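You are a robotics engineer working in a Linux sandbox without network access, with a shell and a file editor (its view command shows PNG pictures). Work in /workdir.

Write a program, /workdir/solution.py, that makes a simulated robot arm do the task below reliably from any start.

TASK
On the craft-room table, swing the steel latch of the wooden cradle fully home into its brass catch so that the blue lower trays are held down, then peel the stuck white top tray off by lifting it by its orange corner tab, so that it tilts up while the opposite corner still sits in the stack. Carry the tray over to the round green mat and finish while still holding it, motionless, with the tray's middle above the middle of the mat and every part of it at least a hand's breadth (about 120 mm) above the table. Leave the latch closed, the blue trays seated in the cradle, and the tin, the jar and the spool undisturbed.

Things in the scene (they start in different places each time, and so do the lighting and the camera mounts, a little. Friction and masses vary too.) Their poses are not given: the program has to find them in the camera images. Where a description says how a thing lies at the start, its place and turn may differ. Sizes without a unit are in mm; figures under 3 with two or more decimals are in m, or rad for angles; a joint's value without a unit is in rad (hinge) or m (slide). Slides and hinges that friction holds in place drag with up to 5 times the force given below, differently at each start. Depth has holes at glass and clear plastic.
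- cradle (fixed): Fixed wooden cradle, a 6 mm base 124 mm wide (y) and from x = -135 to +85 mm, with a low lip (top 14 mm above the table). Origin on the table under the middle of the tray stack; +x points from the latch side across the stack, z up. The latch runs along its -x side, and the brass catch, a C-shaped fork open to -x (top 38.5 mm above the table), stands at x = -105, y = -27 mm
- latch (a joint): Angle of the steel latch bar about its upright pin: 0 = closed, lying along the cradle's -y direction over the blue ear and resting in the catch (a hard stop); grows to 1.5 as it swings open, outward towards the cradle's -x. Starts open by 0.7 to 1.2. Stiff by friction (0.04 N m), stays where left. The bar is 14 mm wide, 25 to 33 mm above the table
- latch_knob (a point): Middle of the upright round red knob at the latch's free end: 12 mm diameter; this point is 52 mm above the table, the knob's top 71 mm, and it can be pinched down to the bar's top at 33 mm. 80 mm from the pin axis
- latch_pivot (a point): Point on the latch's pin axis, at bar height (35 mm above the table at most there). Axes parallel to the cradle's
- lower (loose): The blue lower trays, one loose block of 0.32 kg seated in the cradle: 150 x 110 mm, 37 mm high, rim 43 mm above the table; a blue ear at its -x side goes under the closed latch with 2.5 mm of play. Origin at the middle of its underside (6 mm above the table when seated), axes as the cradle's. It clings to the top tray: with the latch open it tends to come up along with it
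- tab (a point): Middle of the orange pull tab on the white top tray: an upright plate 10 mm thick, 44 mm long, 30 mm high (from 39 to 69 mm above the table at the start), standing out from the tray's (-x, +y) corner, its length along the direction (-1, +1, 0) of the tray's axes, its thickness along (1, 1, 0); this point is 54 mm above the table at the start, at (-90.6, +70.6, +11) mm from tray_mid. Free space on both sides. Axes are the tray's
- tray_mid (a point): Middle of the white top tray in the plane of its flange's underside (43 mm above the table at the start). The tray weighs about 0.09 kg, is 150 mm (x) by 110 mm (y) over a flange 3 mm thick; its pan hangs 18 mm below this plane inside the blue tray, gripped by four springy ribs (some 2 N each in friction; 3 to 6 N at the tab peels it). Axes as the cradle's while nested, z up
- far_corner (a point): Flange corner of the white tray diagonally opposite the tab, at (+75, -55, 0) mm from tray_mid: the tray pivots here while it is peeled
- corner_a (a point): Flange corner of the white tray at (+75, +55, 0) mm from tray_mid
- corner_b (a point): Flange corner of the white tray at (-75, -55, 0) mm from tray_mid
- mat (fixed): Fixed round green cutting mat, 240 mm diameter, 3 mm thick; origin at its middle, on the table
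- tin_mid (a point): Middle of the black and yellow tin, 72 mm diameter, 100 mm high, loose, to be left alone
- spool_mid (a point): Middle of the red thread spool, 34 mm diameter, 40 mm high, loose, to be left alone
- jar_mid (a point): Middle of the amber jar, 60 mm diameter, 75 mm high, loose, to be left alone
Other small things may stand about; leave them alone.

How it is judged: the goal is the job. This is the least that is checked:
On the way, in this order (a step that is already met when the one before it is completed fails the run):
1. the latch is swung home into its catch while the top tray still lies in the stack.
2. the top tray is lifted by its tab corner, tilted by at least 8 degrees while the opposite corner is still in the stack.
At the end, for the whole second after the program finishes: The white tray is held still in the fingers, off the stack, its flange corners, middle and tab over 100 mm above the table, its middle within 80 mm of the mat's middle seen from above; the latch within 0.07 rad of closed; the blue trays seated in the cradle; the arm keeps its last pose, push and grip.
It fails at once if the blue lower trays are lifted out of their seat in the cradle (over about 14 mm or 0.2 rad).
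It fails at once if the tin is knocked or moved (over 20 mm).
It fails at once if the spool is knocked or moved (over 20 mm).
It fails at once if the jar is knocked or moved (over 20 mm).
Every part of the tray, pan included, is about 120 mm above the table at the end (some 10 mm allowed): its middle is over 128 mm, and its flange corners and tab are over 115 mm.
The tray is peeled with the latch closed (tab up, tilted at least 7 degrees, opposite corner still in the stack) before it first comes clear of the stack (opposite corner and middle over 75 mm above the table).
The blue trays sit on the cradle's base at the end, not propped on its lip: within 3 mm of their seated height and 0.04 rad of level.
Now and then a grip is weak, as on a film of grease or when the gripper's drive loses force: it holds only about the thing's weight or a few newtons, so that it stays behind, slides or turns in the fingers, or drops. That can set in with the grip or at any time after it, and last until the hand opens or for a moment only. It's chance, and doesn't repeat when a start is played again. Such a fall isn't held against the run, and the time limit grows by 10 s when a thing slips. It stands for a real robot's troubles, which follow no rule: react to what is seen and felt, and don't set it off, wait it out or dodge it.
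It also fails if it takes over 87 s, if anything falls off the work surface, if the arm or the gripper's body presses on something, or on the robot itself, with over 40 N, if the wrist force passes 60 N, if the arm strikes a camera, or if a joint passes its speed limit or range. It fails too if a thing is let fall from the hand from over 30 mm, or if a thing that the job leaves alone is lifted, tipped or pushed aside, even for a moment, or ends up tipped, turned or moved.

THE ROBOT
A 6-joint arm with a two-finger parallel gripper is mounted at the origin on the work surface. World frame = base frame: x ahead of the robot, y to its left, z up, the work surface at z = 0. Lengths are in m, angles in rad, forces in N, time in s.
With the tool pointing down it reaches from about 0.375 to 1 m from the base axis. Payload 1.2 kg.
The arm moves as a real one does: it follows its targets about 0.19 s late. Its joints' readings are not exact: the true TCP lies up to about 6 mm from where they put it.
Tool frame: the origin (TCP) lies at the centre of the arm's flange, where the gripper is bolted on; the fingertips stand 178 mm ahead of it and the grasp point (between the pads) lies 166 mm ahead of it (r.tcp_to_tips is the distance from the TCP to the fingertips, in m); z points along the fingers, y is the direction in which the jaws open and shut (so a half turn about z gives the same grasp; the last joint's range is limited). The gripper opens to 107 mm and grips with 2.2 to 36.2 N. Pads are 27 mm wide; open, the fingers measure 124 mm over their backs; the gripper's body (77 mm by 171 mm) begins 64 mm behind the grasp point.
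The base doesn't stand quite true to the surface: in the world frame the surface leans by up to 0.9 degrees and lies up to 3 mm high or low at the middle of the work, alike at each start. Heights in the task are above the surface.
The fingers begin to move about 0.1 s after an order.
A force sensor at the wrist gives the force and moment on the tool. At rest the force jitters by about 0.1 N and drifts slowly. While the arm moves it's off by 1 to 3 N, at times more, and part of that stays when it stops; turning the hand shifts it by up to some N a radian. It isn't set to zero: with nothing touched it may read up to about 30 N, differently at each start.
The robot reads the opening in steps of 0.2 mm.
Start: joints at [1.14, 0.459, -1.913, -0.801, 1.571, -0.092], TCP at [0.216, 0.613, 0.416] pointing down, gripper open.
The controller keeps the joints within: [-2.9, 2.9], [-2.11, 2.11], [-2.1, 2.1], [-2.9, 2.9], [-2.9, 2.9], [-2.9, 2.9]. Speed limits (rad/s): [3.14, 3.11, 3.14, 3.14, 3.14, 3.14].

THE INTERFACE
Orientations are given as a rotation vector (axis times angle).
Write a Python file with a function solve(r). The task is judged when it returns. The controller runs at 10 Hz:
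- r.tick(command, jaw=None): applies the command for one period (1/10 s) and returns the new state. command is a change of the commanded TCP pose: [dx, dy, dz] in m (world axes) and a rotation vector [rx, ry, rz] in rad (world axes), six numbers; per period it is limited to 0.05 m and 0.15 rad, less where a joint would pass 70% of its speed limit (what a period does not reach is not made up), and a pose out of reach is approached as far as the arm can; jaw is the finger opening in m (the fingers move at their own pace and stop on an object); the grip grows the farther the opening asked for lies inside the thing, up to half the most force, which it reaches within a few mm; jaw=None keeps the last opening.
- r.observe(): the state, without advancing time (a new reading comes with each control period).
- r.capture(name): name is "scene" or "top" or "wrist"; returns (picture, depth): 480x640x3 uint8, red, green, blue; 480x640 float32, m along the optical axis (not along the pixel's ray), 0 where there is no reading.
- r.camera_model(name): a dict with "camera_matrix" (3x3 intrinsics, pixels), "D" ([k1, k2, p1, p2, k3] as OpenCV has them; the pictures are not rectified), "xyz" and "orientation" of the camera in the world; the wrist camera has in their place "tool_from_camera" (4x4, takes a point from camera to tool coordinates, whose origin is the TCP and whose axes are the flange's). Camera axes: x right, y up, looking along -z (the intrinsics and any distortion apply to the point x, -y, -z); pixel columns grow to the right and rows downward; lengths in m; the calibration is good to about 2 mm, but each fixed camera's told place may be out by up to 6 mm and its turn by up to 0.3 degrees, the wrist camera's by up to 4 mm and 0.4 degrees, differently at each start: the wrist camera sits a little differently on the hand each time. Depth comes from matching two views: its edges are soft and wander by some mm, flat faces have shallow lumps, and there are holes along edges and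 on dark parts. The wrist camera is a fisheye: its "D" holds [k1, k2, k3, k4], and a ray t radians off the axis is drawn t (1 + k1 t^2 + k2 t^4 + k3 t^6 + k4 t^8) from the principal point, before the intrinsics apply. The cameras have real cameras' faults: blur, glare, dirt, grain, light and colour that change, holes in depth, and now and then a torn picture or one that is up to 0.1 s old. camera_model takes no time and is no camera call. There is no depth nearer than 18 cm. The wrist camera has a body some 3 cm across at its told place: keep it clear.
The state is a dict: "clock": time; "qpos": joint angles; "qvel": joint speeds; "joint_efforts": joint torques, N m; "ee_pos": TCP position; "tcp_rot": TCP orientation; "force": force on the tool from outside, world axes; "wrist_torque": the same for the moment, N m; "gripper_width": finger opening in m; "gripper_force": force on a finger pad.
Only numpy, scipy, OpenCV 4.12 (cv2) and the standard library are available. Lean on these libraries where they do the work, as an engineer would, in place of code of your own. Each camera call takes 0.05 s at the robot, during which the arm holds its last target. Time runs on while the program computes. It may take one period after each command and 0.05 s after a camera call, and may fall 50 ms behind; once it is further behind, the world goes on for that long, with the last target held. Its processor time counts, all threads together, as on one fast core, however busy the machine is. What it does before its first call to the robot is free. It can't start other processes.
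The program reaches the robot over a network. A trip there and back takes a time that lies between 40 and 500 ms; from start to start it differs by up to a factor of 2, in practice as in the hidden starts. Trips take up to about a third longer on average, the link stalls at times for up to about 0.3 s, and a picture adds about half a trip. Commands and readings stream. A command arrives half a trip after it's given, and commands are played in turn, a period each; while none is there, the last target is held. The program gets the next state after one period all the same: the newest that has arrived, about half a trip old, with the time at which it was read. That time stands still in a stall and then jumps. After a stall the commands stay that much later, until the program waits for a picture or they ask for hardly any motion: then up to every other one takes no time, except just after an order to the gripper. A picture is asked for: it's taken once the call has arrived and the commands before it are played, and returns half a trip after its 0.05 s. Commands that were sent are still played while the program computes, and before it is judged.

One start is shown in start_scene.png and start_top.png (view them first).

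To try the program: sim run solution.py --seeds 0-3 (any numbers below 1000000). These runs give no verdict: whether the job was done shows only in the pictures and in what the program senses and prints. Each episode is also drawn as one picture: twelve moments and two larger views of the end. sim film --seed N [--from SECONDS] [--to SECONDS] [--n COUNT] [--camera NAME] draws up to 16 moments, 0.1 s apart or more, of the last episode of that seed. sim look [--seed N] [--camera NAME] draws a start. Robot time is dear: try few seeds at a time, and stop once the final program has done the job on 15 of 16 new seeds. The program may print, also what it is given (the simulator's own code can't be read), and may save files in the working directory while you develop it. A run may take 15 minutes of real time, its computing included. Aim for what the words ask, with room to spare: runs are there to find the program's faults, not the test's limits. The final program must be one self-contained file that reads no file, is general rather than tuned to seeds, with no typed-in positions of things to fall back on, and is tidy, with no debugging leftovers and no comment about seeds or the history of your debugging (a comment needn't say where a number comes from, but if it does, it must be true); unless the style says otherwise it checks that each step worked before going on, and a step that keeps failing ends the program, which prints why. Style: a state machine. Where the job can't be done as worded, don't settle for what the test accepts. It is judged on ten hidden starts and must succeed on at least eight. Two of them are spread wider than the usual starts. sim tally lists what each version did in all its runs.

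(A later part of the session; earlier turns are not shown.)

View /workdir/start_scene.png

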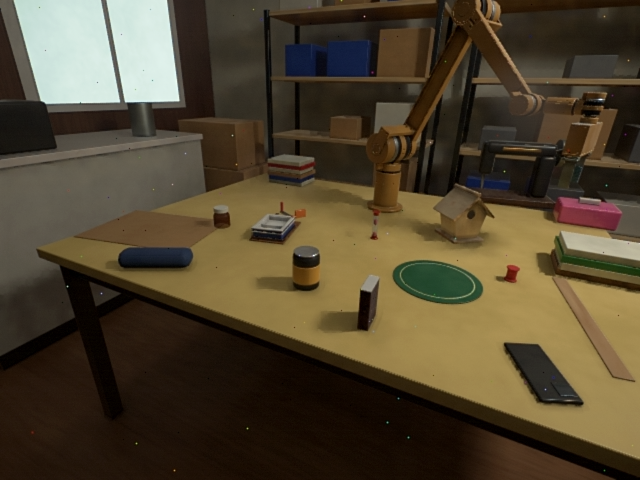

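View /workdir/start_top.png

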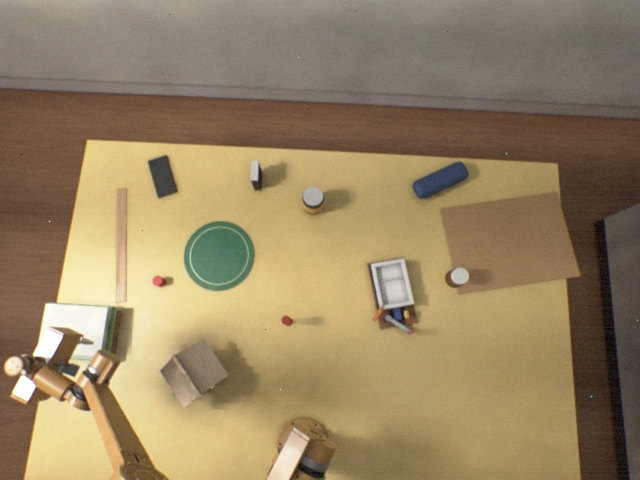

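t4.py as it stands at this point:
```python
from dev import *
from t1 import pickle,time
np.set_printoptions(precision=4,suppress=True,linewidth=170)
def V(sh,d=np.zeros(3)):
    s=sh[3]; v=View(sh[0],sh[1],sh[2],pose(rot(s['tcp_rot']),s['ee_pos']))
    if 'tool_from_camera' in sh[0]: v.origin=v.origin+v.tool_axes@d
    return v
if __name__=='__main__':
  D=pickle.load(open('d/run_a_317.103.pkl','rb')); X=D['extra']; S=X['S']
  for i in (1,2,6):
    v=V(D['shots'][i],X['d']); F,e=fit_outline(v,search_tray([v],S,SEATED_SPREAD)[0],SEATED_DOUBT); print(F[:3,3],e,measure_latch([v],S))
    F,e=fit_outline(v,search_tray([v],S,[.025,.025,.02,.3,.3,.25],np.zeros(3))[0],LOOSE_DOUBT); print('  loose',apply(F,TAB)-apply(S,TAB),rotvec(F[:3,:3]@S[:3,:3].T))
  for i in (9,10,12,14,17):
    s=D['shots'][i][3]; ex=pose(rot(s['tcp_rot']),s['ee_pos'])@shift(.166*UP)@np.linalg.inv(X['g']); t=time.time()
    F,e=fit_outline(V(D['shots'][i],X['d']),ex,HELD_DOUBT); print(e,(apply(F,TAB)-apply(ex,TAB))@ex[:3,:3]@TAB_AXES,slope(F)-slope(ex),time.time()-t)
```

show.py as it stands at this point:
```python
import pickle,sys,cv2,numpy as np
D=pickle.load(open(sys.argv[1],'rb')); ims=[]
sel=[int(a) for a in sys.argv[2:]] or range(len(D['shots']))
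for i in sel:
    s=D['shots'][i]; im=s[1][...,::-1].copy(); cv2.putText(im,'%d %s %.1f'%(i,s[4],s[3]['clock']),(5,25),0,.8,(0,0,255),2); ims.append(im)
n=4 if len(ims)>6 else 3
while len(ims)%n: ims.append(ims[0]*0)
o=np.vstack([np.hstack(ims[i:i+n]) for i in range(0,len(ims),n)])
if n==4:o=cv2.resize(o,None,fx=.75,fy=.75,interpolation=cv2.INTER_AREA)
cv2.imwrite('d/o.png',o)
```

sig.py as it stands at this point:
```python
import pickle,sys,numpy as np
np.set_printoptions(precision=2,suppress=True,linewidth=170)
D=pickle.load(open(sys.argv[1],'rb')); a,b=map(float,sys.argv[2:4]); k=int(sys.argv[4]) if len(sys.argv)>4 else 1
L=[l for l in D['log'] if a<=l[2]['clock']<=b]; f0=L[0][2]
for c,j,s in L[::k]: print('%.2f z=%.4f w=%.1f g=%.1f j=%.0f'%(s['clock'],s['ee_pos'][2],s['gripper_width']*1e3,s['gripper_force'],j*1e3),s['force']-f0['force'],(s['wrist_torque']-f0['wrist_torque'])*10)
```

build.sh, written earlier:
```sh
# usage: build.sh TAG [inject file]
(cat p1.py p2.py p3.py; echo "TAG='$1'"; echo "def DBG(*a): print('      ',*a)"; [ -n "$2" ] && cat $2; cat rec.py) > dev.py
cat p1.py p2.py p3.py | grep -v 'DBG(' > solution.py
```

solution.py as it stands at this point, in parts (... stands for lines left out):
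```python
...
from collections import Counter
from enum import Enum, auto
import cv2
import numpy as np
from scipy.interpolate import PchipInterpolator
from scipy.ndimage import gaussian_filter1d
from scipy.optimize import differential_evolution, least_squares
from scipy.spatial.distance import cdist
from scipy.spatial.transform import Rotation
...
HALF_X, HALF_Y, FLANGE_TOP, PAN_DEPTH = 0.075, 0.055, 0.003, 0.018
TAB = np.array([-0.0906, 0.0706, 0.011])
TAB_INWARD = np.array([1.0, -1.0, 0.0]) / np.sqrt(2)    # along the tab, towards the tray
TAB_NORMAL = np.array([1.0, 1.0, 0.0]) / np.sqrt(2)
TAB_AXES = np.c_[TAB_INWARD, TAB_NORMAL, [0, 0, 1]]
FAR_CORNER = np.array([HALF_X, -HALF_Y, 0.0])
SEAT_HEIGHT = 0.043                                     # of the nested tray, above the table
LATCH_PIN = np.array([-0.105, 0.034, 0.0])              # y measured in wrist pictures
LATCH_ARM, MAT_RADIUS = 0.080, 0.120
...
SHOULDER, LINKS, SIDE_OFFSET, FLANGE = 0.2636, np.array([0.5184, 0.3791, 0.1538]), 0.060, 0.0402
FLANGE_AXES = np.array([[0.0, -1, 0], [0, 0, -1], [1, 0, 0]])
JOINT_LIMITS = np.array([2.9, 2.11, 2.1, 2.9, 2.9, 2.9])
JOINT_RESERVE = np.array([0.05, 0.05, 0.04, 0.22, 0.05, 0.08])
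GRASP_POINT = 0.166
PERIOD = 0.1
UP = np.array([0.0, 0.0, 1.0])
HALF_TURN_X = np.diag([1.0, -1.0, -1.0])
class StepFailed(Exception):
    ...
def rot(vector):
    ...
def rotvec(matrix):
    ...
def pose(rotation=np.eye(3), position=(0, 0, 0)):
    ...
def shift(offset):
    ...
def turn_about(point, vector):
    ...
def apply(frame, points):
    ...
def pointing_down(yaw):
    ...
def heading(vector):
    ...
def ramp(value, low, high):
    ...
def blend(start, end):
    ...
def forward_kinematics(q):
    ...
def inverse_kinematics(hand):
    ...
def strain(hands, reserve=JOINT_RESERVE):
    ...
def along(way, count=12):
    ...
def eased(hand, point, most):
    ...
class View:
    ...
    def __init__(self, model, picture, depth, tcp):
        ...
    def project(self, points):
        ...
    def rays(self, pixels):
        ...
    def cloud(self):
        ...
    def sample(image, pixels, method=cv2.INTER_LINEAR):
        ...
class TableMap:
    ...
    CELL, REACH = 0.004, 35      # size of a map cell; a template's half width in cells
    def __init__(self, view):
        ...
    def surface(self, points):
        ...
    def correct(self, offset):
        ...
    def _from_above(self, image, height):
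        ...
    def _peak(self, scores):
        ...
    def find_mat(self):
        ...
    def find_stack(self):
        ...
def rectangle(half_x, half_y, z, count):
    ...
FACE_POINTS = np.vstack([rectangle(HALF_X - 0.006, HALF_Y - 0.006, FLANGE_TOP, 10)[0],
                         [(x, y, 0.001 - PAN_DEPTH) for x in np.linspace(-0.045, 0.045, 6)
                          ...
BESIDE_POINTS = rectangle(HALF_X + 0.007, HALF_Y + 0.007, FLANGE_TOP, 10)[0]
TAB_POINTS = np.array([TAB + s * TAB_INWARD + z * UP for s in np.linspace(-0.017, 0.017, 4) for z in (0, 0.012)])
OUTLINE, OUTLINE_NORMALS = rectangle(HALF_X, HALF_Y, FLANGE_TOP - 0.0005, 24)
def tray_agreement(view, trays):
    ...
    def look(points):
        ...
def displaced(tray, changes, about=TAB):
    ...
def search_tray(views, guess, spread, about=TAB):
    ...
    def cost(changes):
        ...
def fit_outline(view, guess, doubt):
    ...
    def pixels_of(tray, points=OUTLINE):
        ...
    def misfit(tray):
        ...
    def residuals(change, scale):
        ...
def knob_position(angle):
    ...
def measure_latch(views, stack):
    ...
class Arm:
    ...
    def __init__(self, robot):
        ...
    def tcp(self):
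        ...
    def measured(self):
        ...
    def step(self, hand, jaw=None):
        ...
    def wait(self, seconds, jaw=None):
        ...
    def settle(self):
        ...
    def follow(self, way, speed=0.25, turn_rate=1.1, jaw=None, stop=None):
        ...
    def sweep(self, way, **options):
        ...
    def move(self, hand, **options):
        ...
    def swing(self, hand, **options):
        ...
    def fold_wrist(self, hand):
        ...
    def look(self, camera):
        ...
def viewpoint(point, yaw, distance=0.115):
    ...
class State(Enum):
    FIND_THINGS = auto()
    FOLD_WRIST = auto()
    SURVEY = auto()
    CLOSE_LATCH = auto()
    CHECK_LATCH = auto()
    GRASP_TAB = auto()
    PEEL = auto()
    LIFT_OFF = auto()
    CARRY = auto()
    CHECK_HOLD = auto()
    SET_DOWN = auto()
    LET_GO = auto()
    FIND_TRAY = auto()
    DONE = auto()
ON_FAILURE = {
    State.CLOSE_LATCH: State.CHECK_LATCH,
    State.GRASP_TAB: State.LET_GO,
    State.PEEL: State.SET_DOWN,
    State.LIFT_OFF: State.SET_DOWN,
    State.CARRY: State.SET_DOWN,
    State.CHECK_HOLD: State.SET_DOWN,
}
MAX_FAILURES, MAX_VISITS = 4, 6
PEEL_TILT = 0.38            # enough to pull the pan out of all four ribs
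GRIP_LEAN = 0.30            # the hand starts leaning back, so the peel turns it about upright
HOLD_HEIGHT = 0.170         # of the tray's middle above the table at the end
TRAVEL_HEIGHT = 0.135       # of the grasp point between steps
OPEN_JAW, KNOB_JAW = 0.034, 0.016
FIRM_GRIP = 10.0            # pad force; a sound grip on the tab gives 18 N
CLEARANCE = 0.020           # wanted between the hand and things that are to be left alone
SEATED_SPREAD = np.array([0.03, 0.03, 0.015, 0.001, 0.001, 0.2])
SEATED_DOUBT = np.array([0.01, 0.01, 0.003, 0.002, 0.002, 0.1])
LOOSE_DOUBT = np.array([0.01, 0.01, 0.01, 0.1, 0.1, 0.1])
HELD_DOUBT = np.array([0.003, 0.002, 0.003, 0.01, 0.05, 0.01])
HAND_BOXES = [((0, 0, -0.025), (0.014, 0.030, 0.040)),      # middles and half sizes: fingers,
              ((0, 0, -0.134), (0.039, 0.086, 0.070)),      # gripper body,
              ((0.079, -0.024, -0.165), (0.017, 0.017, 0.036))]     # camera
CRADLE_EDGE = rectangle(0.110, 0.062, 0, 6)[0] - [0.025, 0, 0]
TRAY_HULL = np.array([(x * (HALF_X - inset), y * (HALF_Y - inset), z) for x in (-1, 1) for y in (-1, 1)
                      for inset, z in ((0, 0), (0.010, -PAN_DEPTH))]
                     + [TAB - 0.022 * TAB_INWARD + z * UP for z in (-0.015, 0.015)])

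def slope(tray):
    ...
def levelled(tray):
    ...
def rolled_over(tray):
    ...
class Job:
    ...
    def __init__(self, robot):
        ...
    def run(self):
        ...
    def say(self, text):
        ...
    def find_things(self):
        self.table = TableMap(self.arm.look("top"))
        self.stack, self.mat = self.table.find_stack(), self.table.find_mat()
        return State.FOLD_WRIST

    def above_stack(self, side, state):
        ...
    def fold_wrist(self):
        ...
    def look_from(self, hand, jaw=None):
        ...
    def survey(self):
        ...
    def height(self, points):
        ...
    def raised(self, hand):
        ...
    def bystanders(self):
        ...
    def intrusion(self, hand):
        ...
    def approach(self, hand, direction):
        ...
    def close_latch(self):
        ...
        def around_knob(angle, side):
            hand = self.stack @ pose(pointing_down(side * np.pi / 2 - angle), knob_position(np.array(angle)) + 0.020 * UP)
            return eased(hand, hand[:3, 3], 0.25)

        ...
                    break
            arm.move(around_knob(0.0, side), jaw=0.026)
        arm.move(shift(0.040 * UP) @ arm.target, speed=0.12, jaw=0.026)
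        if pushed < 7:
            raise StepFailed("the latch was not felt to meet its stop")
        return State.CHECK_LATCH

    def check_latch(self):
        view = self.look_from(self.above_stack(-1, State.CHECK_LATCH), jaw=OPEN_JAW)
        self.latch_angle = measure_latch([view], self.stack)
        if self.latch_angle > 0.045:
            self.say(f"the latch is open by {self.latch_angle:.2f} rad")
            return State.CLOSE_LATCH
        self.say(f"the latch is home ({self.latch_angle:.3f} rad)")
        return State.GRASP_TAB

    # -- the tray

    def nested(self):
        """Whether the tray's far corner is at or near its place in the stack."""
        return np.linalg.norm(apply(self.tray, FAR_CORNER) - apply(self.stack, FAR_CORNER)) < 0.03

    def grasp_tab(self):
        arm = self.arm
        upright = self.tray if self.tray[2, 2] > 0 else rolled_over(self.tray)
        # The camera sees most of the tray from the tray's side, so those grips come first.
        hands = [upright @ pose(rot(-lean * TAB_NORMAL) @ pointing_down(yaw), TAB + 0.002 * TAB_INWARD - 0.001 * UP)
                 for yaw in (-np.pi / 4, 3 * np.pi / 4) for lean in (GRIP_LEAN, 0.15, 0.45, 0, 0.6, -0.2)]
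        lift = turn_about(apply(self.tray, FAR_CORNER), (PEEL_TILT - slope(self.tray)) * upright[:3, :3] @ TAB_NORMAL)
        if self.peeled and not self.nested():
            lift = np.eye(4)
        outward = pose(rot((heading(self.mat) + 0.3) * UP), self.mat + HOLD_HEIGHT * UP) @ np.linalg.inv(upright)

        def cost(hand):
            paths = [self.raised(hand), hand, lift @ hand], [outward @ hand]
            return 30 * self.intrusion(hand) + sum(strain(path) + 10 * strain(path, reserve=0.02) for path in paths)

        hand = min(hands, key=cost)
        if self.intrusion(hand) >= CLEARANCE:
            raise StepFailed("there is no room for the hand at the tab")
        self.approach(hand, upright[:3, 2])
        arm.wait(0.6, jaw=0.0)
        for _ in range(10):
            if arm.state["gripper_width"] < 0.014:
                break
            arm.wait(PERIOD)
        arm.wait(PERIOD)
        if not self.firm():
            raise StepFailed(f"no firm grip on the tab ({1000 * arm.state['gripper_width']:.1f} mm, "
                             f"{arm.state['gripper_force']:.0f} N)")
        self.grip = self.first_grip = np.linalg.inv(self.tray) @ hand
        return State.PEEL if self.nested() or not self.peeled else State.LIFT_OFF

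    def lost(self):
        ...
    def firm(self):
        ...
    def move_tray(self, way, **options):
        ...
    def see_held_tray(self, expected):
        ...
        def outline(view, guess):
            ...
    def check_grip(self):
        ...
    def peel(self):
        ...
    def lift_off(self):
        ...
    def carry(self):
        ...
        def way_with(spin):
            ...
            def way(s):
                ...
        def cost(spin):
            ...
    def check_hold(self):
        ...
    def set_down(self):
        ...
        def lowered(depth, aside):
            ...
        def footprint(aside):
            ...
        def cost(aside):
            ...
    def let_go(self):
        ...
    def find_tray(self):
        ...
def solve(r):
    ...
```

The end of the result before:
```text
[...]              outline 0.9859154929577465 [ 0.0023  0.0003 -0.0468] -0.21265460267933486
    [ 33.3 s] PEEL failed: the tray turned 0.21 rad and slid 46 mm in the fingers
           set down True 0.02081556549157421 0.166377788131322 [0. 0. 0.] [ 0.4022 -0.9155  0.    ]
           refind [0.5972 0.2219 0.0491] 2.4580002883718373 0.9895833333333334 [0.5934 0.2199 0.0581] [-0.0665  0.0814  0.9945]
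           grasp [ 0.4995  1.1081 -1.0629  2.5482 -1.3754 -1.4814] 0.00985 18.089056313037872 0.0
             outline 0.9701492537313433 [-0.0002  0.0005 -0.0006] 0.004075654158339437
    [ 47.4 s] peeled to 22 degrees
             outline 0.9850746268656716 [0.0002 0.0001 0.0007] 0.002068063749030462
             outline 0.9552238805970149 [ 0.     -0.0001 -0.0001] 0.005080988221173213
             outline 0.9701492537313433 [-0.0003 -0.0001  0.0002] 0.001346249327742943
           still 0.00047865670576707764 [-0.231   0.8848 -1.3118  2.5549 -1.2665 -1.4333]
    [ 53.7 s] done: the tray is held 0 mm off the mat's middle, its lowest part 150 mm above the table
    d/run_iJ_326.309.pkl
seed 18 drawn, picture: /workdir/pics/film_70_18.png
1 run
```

```bash
cd /workdir; python3 - <<'E'
s=open('p3.py').read()
def rep(a,b):
    global s
    assert a in s,a
    s=s.replace(a,b)
rep("""            hand = self.stack @ pose(pointing_down(side * np.pi / 2 - angle), knob_position(np.array(angle)) + 0.020 * UP)
""","""            knob = knob_position(np.array(angle)) + 0.020 * UP
            hand = self.stack @ pose(pointing_down(side * np.pi / 2 - angle), knob)
""")
rep("""        return State.FOLD_WRIST
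""","""        if np.linalg.norm(TableMap(self.arm.look("top")).find_mat()[:2] - self.mat[:2]) > 0.010:
            raise StepFailed("two top pictures disagree about where the mat is")
        return State.FOLD_WRIST
""")
rep("""        self.latch_angle = measure_latch([view], self.stack)
""","""        try:
            self.latch_angle = measure_latch([view], self.stack)
        except StepFailed:
            if not self.peeled:
                raise
            self.say("the knob cannot be seen now; the latch was home before the tray slipped")
            return State.GRASP_TAB
""")
rep("SEATED_SPREAD = ","""
# How far the tray is searched for and how far a fit may stray, in the terms of displaced().
SEATED_SPREAD = """)
rep("HAND_BOXES = ","\nHAND_BOXES = ")
rep("""    def grasp_tab(self):
""","""    def grasp_tab(self):
        \"\"\"Pinch the tab with the turn and lean of the hand that best suit the joints and the things around.\"\"\"
""")
rep("""    def check_latch(self):
""","""    def check_latch(self):
        \"\"\"Look straight down on the latch to see that it is home.\"\"\"
""")
open('p3.py','w').write(s)
E
sh build.sh e; awk 'length>120' solution.py; grep -n "DBG\|seed\|dbg" solution.py; sed -n 318,500p solution.py
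cat > t7.py <<'E'
from t4 import *
import glob
# height of the blue rim against the table, in wrist pictures that show the empty stack
for f in sorted(glob.glob('d/run_[bi]*.pkl')):
    best=None
    for sh in pickle.load(open(f,'rb'))['shots']:
        if sh[4]!='wrist': continue
        v=V(sh); mp=cv2.fisheye.initUndistortRectifyMap(sh[0]['camera_matrix'],sh[0]['D'],np.eye(3),v.matrix,(800,540),cv2.CV_32FC1); im=cv2.remap(sh[1],*mp,1).astype(float)
        b=(im[...,2]>1.8*im[...,1])&(im[...,2]>40)&(v.depth>0)
        if b.sum()>12000 and (best is None or b.sum()>best[0]): best=(b.sum(),v,b)
    if best:
        _,v,b=best; C=v.cloud(); p=C[b]; c=np.median(p,0); t=C[(v.depth>0)&(np.hypot(*(C[...,:2]-c[:2]).transpose(2,0,1))<.22)&(abs(C[...,2])<.012)][::10]
        A=np.c_[t[:,:2],np.ones(len(t))]; k=least_squares(lambda k:A@k-t[:,2],np.zeros(3),loss='cauchy',f_scale=.001).x
        h=p[:,2]-p[:,:2]@k[:2]-k[2]; q=p[h>.038]; hq=h[h>.038]; sl=np.linalg.lstsq(np.c_[q[:,:2]-c[:2],np.ones(len(q))],hq,rcond=None)[0]
        print(f,'rim %.1f mm'%(1e3*np.median(hq)),'slope',sl[:2])
E
python3 t7.py
```

```bash
cd /workdir; sim run solution.py --seeds 200-207
```

```text
        tray = displaced(guess, change)[0]
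        heights = (surface - tray[:3, 3]) @ tray[:3, 2] - FACE_POINTS[:, 2]
        return np.r_[found * scale * np.arctan(misfit(tray) / scale),
                     0.7 * (depths > 0) * np.arctan(heights / 0.004), change / doubt]

    tray, change = guess, np.zeros(6)
    for span in (10, 5, 3):
        pixels = pixels_of(tray)
        tangents = pixels_of(tray, OUTLINE + 0.001 * np.cross(UP, OUTLINE_NORMALS)) - pixels
        normals = tangents @ [[0, 1], [-1, 0]] / np.linalg.norm(tangents, axis=1, keepdims=True)
        normals *= np.sign(np.sum(normals * (pixels - pixels.mean(axis=0)), axis=1, keepdims=True))
        steps = np.arange(-span, span + 0.1, 0.25)
        lines = pixels[:, None] + steps[:, None] * normals[:, None]
        visible = view.sample(view.clear, lines).min(axis=1) > 0.5
        falls = -gaussian_filter1d(view.sample(view.pale + 30 * view.white, lines), 3, order=1, axis=1)
        edges = pixels + steps[falls.argmax(axis=1), None] * normals
        found = visible & (falls.max(axis=1) > 0.6)
        pixels = pixels_of(tray, FACE_POINTS)
        depths = view.sample(view.depth, pixels[None], cv2.INTER_NEAREST)[0]
        surface = view.origin + view.rays(pixels) * depths[:, None]
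        change = least_squares(residuals, change, x_scale=0.001, max_nfev=15, args=(span / 3,)).x
        tray = displaced(guess, change)[0]
    on_edge = found & (np.abs(misfit(tray)) < 2)
    return tray, on_edge.sum() / max(visible.sum(), 40)


def knob_position(angle):
    """Axis of the latch's knob at flange height, in the nested tray's frame."""
    return LATCH_PIN - LATCH_ARM * np.stack([np.sin(angle), np.cos(angle), 0 * angle], axis=-1)


def measure_latch(views, stack):
    """The latch angle that puts the knob on red in the pictures."""
    angles = np.arange(-0.15, 1.6, 0.004)
    knobs = apply(stack, knob_position(angles)[:, None] + np.linspace(0.004, 0.028, 8)[:, None] * UP)
    scores = np.mean([view.sample(cv2.GaussianBlur(view.red, (0, 0), 4), view.project(knobs)[0]).mean(axis=1)
                      for view in views], axis=0)
    if scores.max() < 0.3:
        raise StepFailed("the latch's red knob was not found")
    return angles[scores.argmax()]


# ---------------------------------------------------------------- moving

class Arm:
    """Streams smooth hand motions to the robot and keeps track of the commanded pose."""

    def __init__(self, robot):
        self.robot = robot
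        self.state = robot.observe()
        self.target = self.measured()
        self.camera_offset = np.zeros(3)      # error of the wrist camera's told place, in tool axes

    def tcp(self):
        return pose(rot(self.state["tcp_rot"]), self.state["ee_pos"])

    def measured(self):
        return self.tcp() @ shift(GRASP_POINT * UP)

    def step(self, hand, jaw=None):
        travel = apply(hand, -GRASP_POINT * UP) - apply(self.target, -GRASP_POINT * UP)
        self.state = self.robot.tick(np.r_[travel, rotvec(hand[:3, :3] @ self.target[:3, :3].T)], jaw)
        self.target = hand

    def wait(self, seconds, jaw=None):
        """Hold still; returns the mean wrist force."""
        forces = []
        for _ in range(round(seconds / PERIOD)):
            self.step(self.target, jaw)
            forces.append(self.state["force"])
        return np.mean(forces, axis=0)

    def settle(self):
        """Wait until the arm has come to rest on its target."""
        resting = 0
        for _ in range(30):
            clock = self.state["clock"]
            self.step(self.target)
            if np.abs(self.state["qvel"]).max() > 0.012:
                resting = 0
            elif np.abs(self.measured() - self.target).max() < 0.0012:
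                return
            elif self.state["clock"] > clock:
                resting += 1
            if resting > 10:
                break
        self.target = self.measured()

    def follow(self, way, speed=0.25, turn_rate=1.1, jaw=None, stop=None):
        """Run along way(0..1), easing in and out.  Returns False if stop() ended it early."""
        samples = along(way, 21)
        seconds = 20 * max(
            max(np.linalg.norm(b[:3, 3] - a[:3, 3]) / speed,
                np.linalg.norm(rotvec(b[:3, :3] @ a[:3, :3].T)) / turn_rate)
            for a, b in zip(samples, samples[1:]))
        rates = np.convolve(np.ones(int(seconds / PERIOD) + 1), np.ones(4))
        for s in np.cumsum(rates) / rates.sum():
            self.step(way(s), jaw)
            if stop is not None and stop():
                return False
        return True

    def sweep(self, way, **options):
        """Follow a way of hand poses, provided that the arm can reach all of it."""
        if strain(along(way)[1:], reserve=0.003) > 0:
            raise StepFailed("a planned motion is out of the arm's reach")
        return self.follow(way, **options)

    def move(self, hand, **options):
        return self.sweep(blend(self.target, hand), **options)

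    def swing(self, hand, **options):
        """Move by blending the joints, which never takes the last joint across its limit."""
        start, end = inverse_kinematics(self.target), inverse_kinematics(hand)
        return self.sweep(lambda s: forward_kinematics(start + s * (end - start)), **options)

    def fold_wrist(self, hand):
        """Go from the start to a hand pose, turning joint 5 through zero high above the table.

        With the wrist stretched out as at the start, the elbow's limit keeps a downward hand
        some 0.6 m from the base; folded back, it reaches the latch and the tab.  While joint 5
        passes zero, where the arm is singular, the other wrist joints nearly stand still.
        """
        start, end = self.state["qpos"], inverse_kinematics(hand)
        knots = [start]
        for share, fifth in ((0.42, 0.3), (0.58, -0.3)):
            knots.append([start[0] + share * (end[0] - start[0]), 0.40, -1.45, np.pi - 1.85, fifth, end[5] / 2])
        joints = PchipInterpolator([0, 0.44, 0.56, 1], knots + [end])
        self.follow(lambda s: forward_kinematics(joints(s)), speed=0.45, turn_rate=1.3)
        self.settle()
        if self.state["qpos"][4] > 0:
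            raise StepFailed("the wrist did not fold back")

    def look(self, camera):
        picture, depth = self.robot.capture(camera)
        self.state = self.robot.observe()
        view = View(self.robot.camera_model(camera), picture, depth, self.tcp())
        if camera == "wrist":
            view.origin = view.origin + view.tool_axes @ self.camera_offset
        return view


def viewpoint(point, yaw, distance=0.115):
    """A hand pose from which the wrist camera looks straight down on a point, clear of the fingers."""
    upright = pose(pointing_down(yaw), point + distance * UP) @ shift([-0.06, 0.0235, 0])
    return eased(upright, point, 0.55)


# ---------------------------------------------------------------- the job

class State(Enum):
    FIND_THINGS = auto()
    FOLD_WRIST = auto()
    SURVEY = auto()
    CLOSE_LATCH = auto()
    CHECK_LATCH = auto()
    GRASP_TAB = auto()
    PEEL = auto()
    LIFT_OFF = auto()
    CARRY = auto()
    CHECK_HOLD = auto()
    SET_DOWN = auto()
    LET_GO = auto()
    FIND_TRAY = auto()
    DONE = auto()


# Where to go on when a step fails; a step that is not listed is tried again.
ON_FAILURE = {
    State.CLOSE_LATCH: State.CHECK_LATCH,
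    State.GRASP_TAB: State.LET_GO,
    State.PEEL: State.SET_DOWN,
    State.LIFT_OFF: State.SET_DOWN,
    State.CARRY: State.SET_DOWN,
    State.CHECK_HOLD: State.SET_DOWN,
}
MAX_FAILURES, MAX_VISITS = 4, 6

PEEL_TILT = 0.38            # enough to pull the pan out of all four ribs
GRIP_LEAN = 0.30            # the hand starts leaning back, so the peel turns it about upright
HOLD_HEIGHT = 0.170         # of the tray's middle above the table at the end
TRAVEL_HEIGHT = 0.135       # of the grasp point between steps
OPEN_JAW, KNOB_JAW = 0.034, 0.016
d/run_iA_316.034.pkl rim 42.3 mm slope [-0.0003 -0.0051]
d/run_iC_312.676.pkl rim 42.5 mm slope [ 0.0003 -0.0012]
d/run_iE_337.550.pkl rim 42.3 mm slope [0.0004 0.0002]
d/run_iF_320.420.pkl rim 42.4 mm slope [-0.0021 -0.0001]
d/run_iF_339.970.pkl rim 42.4 mm slope [-0.0003  0.0029]
d/run_iH_313.092.pkl rim 42.2 mm slope [-0.0015 -0.0012]
d/run_iI_316.557.pkl rim 42.7 mm slope [0.0031 0.0021]
d/run_iI_343.564.pkl rim 42.5 mm slope [-0.0018  0.0002]
```

```text
seed 200: ran (39.08 s, 0.77 s of it while the program computed)
  peaks (forces smoothed over 0.04 s; joint_speed as a share of its limit): {'wrist_N': 9.27, 'joint_speed': 0.42}
  printed:
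    [ 12.3 s] stack at [ 0.556 -0.195  0.039], latch open by 0.79 rad
    [ 23.0 s] the latch is home (-0.002 rad)
    [ 32.0 s] peeled to 22 degrees
    [ 37.7 s] done: the tray is held 0 mm off the mat's middle, its lowest part 151 mm above the table
seed 201: ran (37.88 s, 0.67 s of it while the program computed)
  peaks (forces smoothed over 0.04 s; joint_speed as a share of its limit): {'wrist_N': 8.43, 'joint_speed': 0.43}
  printed:
    [ 11.9 s] stack at [ 0.607 -0.113  0.039], latch open by 0.70 rad
    [ 22.5 s] the latch is home (-0.006 rad)
    [ 31.4 s] peeled to 22 degrees
    [ 36.5 s] done: the tray is held 0 mm off the mat's middle, its lowest part 152 mm above the table
seed 202: ran (51.01 s, 1.83 s of it while the program computed)
  peaks (forces smoothed over 0.04 s; joint_speed as a share of its limit): {'wrist_N': 8.26, 'joint_speed': 0.45}
  printed:
    [ 11.6 s] stack at [ 0.486 -0.3    0.039], latch open by 0.90 rad
    [ 22.4 s] the latch is open by 0.06 rad
    [ 30.9 s] the latch is home (0.030 rad)
    [ 41.5 s] peeled to 22 degrees
    [ 49.5 s] done: the tray is held 0 mm off the mat's middle, its lowest part 151 mm above the table
seed 203: ran (39.21 s, 0.73 s of it while the program computed)
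  peaks (forces smoothed over 0.04 s; joint_speed as a share of its limit): {'wrist_N': 8.54, 'joint_speed': 0.41}
  printed:
    [ 12.1 s] stack at [ 0.608 -0.1    0.037], latch open by 0.95 rad
    [ 23.2 s] the latch is home (-0.010 rad)
    [ 31.9 s] peeled to 21 degrees
    [ 37.9 s] done: the tray is held 0 mm off the mat's middle, its lowest part 152 mm above the table
seed 204: ran (50.91 s, 1.35 s of it while the program computed)
  peaks (forces smoothed over 0.04 s; joint_speed as a share of its limit): {'wrist_N': 9.22, 'joint_speed': 0.41}
  printed:
    [ 12.4 s] stack at [ 0.627 -0.03   0.04 ], latch open by 1.08 rad
    [ 24.2 s] the latch is home (0.002 rad)
    [ 29.5 s] GRASP_TAB failed: no firm grip on the tab (10.0 mm, 7 N)
    [ 43.9 s] peeled to 22 degrees
    [ 49.5 s] done: the tray is held 0 mm off the mat's middle, its lowest part 152 mm above the table
seed 205: ran (39.28 s, 0.8 s of it while the program computed)
  peaks (forces smoothed over 0.04 s; joint_speed as a share of its limit): {'wrist_N': 8.38, 'joint_speed': 0.41}
  printed:
    [ 12.4 s] stack at [ 0.635 -0.083  0.042], latch open by 0.70 rad
    [ 23.3 s] the latch is home (-0.018 rad)
    [ 32.2 s] peeled to 21 degrees
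    [ 37.9 s] done: the tray is held 0 mm off the mat's middle, its lowest part 152 mm above the table
seed 206: ran (39.23 s, 0.74 s of it while the program computed)
  peaks (forces smoothed over 0.04 s; joint_speed as a share of its limit): {'wrist_N': 8.21, 'joint_speed': 0.42}
  printed:
    [ 12.2 s] stack at [ 0.631 -0.122  0.04 ], latch open by 0.95 rad
    [ 23.4 s] the latch is home (0.002 rad)
    [ 32.2 s] peeled to 22 degrees
    [ 37.9 s] done: the tray is held 0 mm off the mat's middle, its lowest part 151 mm above the table
seed 207: ran (39.3 s, 0.93 s of it while the program computed)
  peaks (forces smoothed over 0.04 s; joint_speed as a share of its limit): {'wrist_N': 8.95, 'joint_speed': 0.43}
  printed:
    [ 12.1 s] stack at [ 0.543 -0.154  0.042], latch open by 0.72 rad
    [ 23.1 s] the latch is home (-0.018 rad)
    [ 32.1 s] peeled to 22 degrees
    [ 37.9 s] done: the tray is held 1 mm off the mat's middle, its lowest part 151 mm above the table
seed 200 drawn, picture: /workdir/pics/film_78_200.png
seed 201 drawn, picture: /workdir/pics/film_78_201.png
seed 202 drawn, picture: /workdir/pics/film_78_202.png
seed 203 drawn, picture: /workdir/pics/film_78_203.png
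seed 204 drawn, picture: /workdir/pics/film_78_204.png
seed 205 drawn, picture: /workdir/pics/film_78_205.png
seed 206 drawn, picture: /workdir/pics/film_78_206.png
seed 207 drawn, picture: /workdir/pics/film_78_207.png
8 run
```

```bash
cd /workdir; sim run dev.py --seeds 202 | tee d/o.txt; f=$(grep -o 'd/run_e.*pkl' d/o.txt); python3 show.py $f 2 3 4 5 6 7; python3 sig.py $f 17.5 22 
```

View /workdir/d/o.png

```text
seed 202: ran (59.04 s, 2.69 s of it while the program computed)
  peaks (forces smoothed over 0.04 s; joint_speed as a share of its limit): {'wrist_N': 8.24, 'joint_speed': 0.45}
  printed:
           survey [ 0.4845 -0.3029  0.0398] 1.0
           survey [ 0.4875 -0.2967  0.0386] 1.0
           offset [0.0029 0.0019 0.    ] [ 0.59    0.0802 -0.0015] 0.17710182206159697
    [ 11.4 s] stack at [ 0.486 -0.3    0.039], latch open by 0.90 rad
           push -1 7.1409836019380855
    [ 22.2 s] the latch is home (0.042 rad)
           grasp [-0.7169  0.7902 -1.8749  1.7578 -1.6055 -0.103 ] 0.00985 18.09893310070038 0.0
             outline 0.075 [ 0.0008 -0.0022  0.0001] -0.004925922264148286
             wide 0.713485262434876 [ 0.0019  0.0025 -0.0195] -0.115589563963296
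             outline 0.275 [ 0.0013  0.0048 -0.0189] -0.0881746471334422
    [ 32.9 s] PEEL failed: the tray turned 0.13 rad and slid 19 mm in the fingers
           set down True 0.0471756835972696 0.26418532238555315 [0. 0. 0.] [ 0.8214 -0.5703  0.    ]
           refind [ 0.4845 -0.3039  0.0469] 2.4938807699091123 0.9895833333333334 [ 0.4852 -0.2995  0.0503] [-0.0762  0.1069  0.9913]
           grasp [-0.721   0.7998 -1.7848  1.9611 -1.6112 -0.108 ] 0.00985 18.095838725566864 0.0
             outline 0.1 [-0.0007 -0.0003 -0.0009] 0.0022955784658003076
             wide 0.6790869997570153 [ 0.0044 -0.0009 -0.0113] -0.05523294242352972
             outline 0.2 [ 0.003  -0.0013 -0.0129] -0.0610342897544659
    [ 49.6 s] peeled to 22 degrees
             outline 0.0 [0. 0. 0.] -2.168404344971009e-19
             wide 0.8231997731238488 [ 0.0033 -0.0021 -0.0116] -0.06076362657286502
             outline 0.15 [ 0.0028 -0.0024 -0.0122] -0.047572365153097214
             outline 0.05 [-0.0003 -0.0003 -0.0005] 0.003791337013202301
             wide 0.648969291041534 [-0.0016  0.0036 -0.0016] 0.03516892277406298
             outline 0.075 [ 0.0006  0.0012 -0.    ] 0.012413009224358286
             outline 0.05 [-0.0004 -0.0003 -0.0005] 0.00568225597842439
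             wide 0.6529808451663253 [-0.0021  0.0007 -0.0016] 0.03392931785890395
             outline 0.075 [-0.0027  0.0043 -0.0005] 0.013997665605053448
           still 0.0006745910719749698 [-0.0212  0.6092 -1.7467  2.0583 -1.603  -0.1036]
    [ 57.5 s] done: the tray is held 0 mm off the mat's middle, its lowest part 151 mm above the table
    d/run_e_324.730.pkl
seed 202 drawn, picture: /workdir/pics/film_79_202.png
1 run
17.50 z=0.2253 w=16.0 g=1.4 j=16 [0. 0. 0.] [0. 0. 0.]
17.60 z=0.2252 w=16.0 g=1.4 j=16 [-0.5   0.39 -0.33] [-0.5  -0.22  0.02]
17.70 z=0.2252 w=16.0 g=1.4 j=16 [0.67 0.02 0.18] [-1.18 -0.14 -0.09]
17.80 z=0.2252 w=16.0 g=1.4 j=16 [-0.08 -0.4   0.31] [-1.79 -0.32 -0.2 ]
17.90 z=0.2251 w=16.0 g=1.4 j=16 [-0.22 -0.61  0.83] [-2.33 -0.48 -0.24]
18.00 z=0.2250 w=16.0 g=1.4 j=16 [-0.13 -0.47  0.64] [-2.95 -0.86 -0.35]
18.10 z=0.2250 w=16.0 g=1.4 j=16 [-0.5  -1.47  0.16] [-3.6  -0.99 -0.5 ]
18.20 z=0.2250 w=16.0 g=1.4 j=16 [ 0.54 -1.18  0.57] [-4.14 -0.98 -0.33]
18.30 z=0.2250 w=16.0 g=1.4 j=16 [ 0.38 -1.24 -0.93] [-4.62 -1.56 -0.47]
18.40 z=0.2249 w=16.0 g=1.4 j=16 [ 0.15 -0.85 -0.12] [-5.06 -1.73 -0.57]
18.50 z=0.2249 w=16.0 g=1.4 j=16 [ 0.69 -1.64 -0.41] [-5.6  -2.07 -0.69]
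18.60 z=0.2249 w=16.0 g=1.4 j=16 [ 1.16 -1.44 -0.35] [-5.56 -2.39 -0.53]
18.70 z=0.2250 w=16.0 g=1.4 j=16 [ 0.57 -1.46 -0.76] [-5.38 -2.33 -0.92]
18.80 z=0.2251 w=16.0 g=1.3 j=16 [ 0.6  -2.08 -1.26] [-5.14 -2.29 -0.74]
18.90 z=0.2251 w=16.0 g=1.3 j=16 [ 0.82 -1.78 -1.31] [-5.12 -2.52 -0.93]
19.00 z=0.2251 w=16.0 g=1.3 j=16 [ 1.04 -1.51 -1.61] [-5.04 -2.49 -0.73]
19.10 z=0.2251 w=16.0 g=1.3 j=16 [ 0.82 -1.94 -1.41] [-5.21 -2.5  -0.67]
19.20 z=0.2251 w=16.0 g=1.3 j=16 [ 0.83 -1.79 -1.52] [-5.31 -2.62 -0.83]
19.30 z=0.2251 w=16.0 g=1.3 j=16 [ 0.95 -1.58 -1.35] [-5.36 -2.77 -0.69]
19.40 z=0.2251 w=16.0 g=2.1 j=16 [-0.32 -2.54 -1.4 ] [-6.48  0.05 -0.7 ]
19.50 z=0.2251 w=16.0 g=2.6 j=16 [-1.67 -2.51 -1.5 ] [-6.51  1.7  -0.82]
19.60 z=0.2251 w=16.2 g=3.0 j=16 [-2.52 -2.45 -1.88] [-6.6   3.46 -0.93]
19.70 z=0.2251 w=16.2 g=3.4 j=16 [-3.76 -2.74 -1.44] [-6.7   5.02 -0.77]
19.80 z=0.2251 w=16.2 g=3.9 j=26 [-4.35 -2.82 -1.61] [-7.07  6.49 -0.76]
19.90 z=0.2252 w=19.5 g=0.0 j=26 [ 3.28  1.68 -0.47] [ 0.21 -7.37 -1.09]
20.00 z=0.2250 w=25.2 g=0.0 j=26 [ 3.33  1.07 -0.62] [-0.05 -6.47 -1.05]
20.10 z=0.2247 w=25.8 g=0.0 j=26 [ 3.    0.72 -0.05] [ 0.17 -6.55 -1.03]
20.20 z=0.2247 w=26.0 g=0.0 j=26 [ 3.44  1.44 -0.93] [ 0.12 -6.63 -0.95]
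20.30 z=0.2253 w=26.0 g=0.0 j=26 [ 3.23  1.22 -0.8 ] [ 0.04 -6.39 -0.92]
20.40 z=0.2272 w=26.0 g=0.0 j=26 [ 2.89  0.62 -0.32] [ 0.07 -6.66 -0.76]
20.50 z=0.2315 w=26.0 g=0.0 j=26 [ 3.28  1.61 -0.17] [ 0.15 -6.5  -1.15]
20.60 z=0.2382 w=26.0 g=0.0 j=26 [ 3.09  1.32 -0.59] [ 0.16 -6.52 -0.98]
20.70 z=0.2468 w=26.0 g=0.0 j=26 [ 3.04  1.1  -0.47] [ 0.17 -6.49 -1.03]
20.80 z=0.2548 w=26.0 g=0.0 j=26 [ 3.23  1.26 -0.42] [ 0.22 -6.51 -0.99]
20.90 z=0.2605 w=26.0 g=0.0 j=34 [2.19 0.97 0.25] [ 0.22 -6.59 -0.83]
21.00 z=0.2639 w=29.4 g=0.0 j=34 [ 2.85  0.74 -0.76] [-0.07 -6.57 -0.75]
21.10 z=0.2671 w=33.5 g=0.0 j=34 [ 3.97  1.61 -0.62] [-0.03 -6.4  -1.02]
21.20 z=0.2721 w=33.9 g=0.0 j=34 [ 3.83  0.07 -1.61] [-0.05 -6.48 -1.01]
21.30 z=0.2802 w=34.1 g=0.0 j=34 [ 4.15  1.33 -0.53] [-0.19 -6.61 -0.92]
21.40 z=0.2905 w=34.1 g=0.0 j=34 [ 3.34  0.8  -1.04] [ 0.11 -6.61 -0.86]
21.50 z=0.3013 w=34.1 g=0.0 j=34 [ 2.04  1.34 -0.54] [ 0.44 -6.52 -0.93]
21.60 z=0.3103 w=34.1 g=0.0 j=34 [ 3.99  0.22 -0.09] [ 0.54 -6.48 -0.89]
21.70 z=0.3166 w=34.1 g=0.0 j=34 [3.04 0.51 0.29] [ 0.76 -6.33 -0.87]
21.80 z=0.3197 w=34.1 g=0.0 j=34 [ 2.59  1.19 -0.19] [ 0.48 -6.43 -1.01]
21.90 z=0.3202 w=34.1 g=0.0 j=34 [ 3.03  1.26 -0.64] [ 0.34 -6.49 -0.9 ]
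22.00 z=0.3200 w=34.1 g=0.0 j=34 [ 2.75  0.96 -0.91] [ 0.28 -6.37 -0.87]
```

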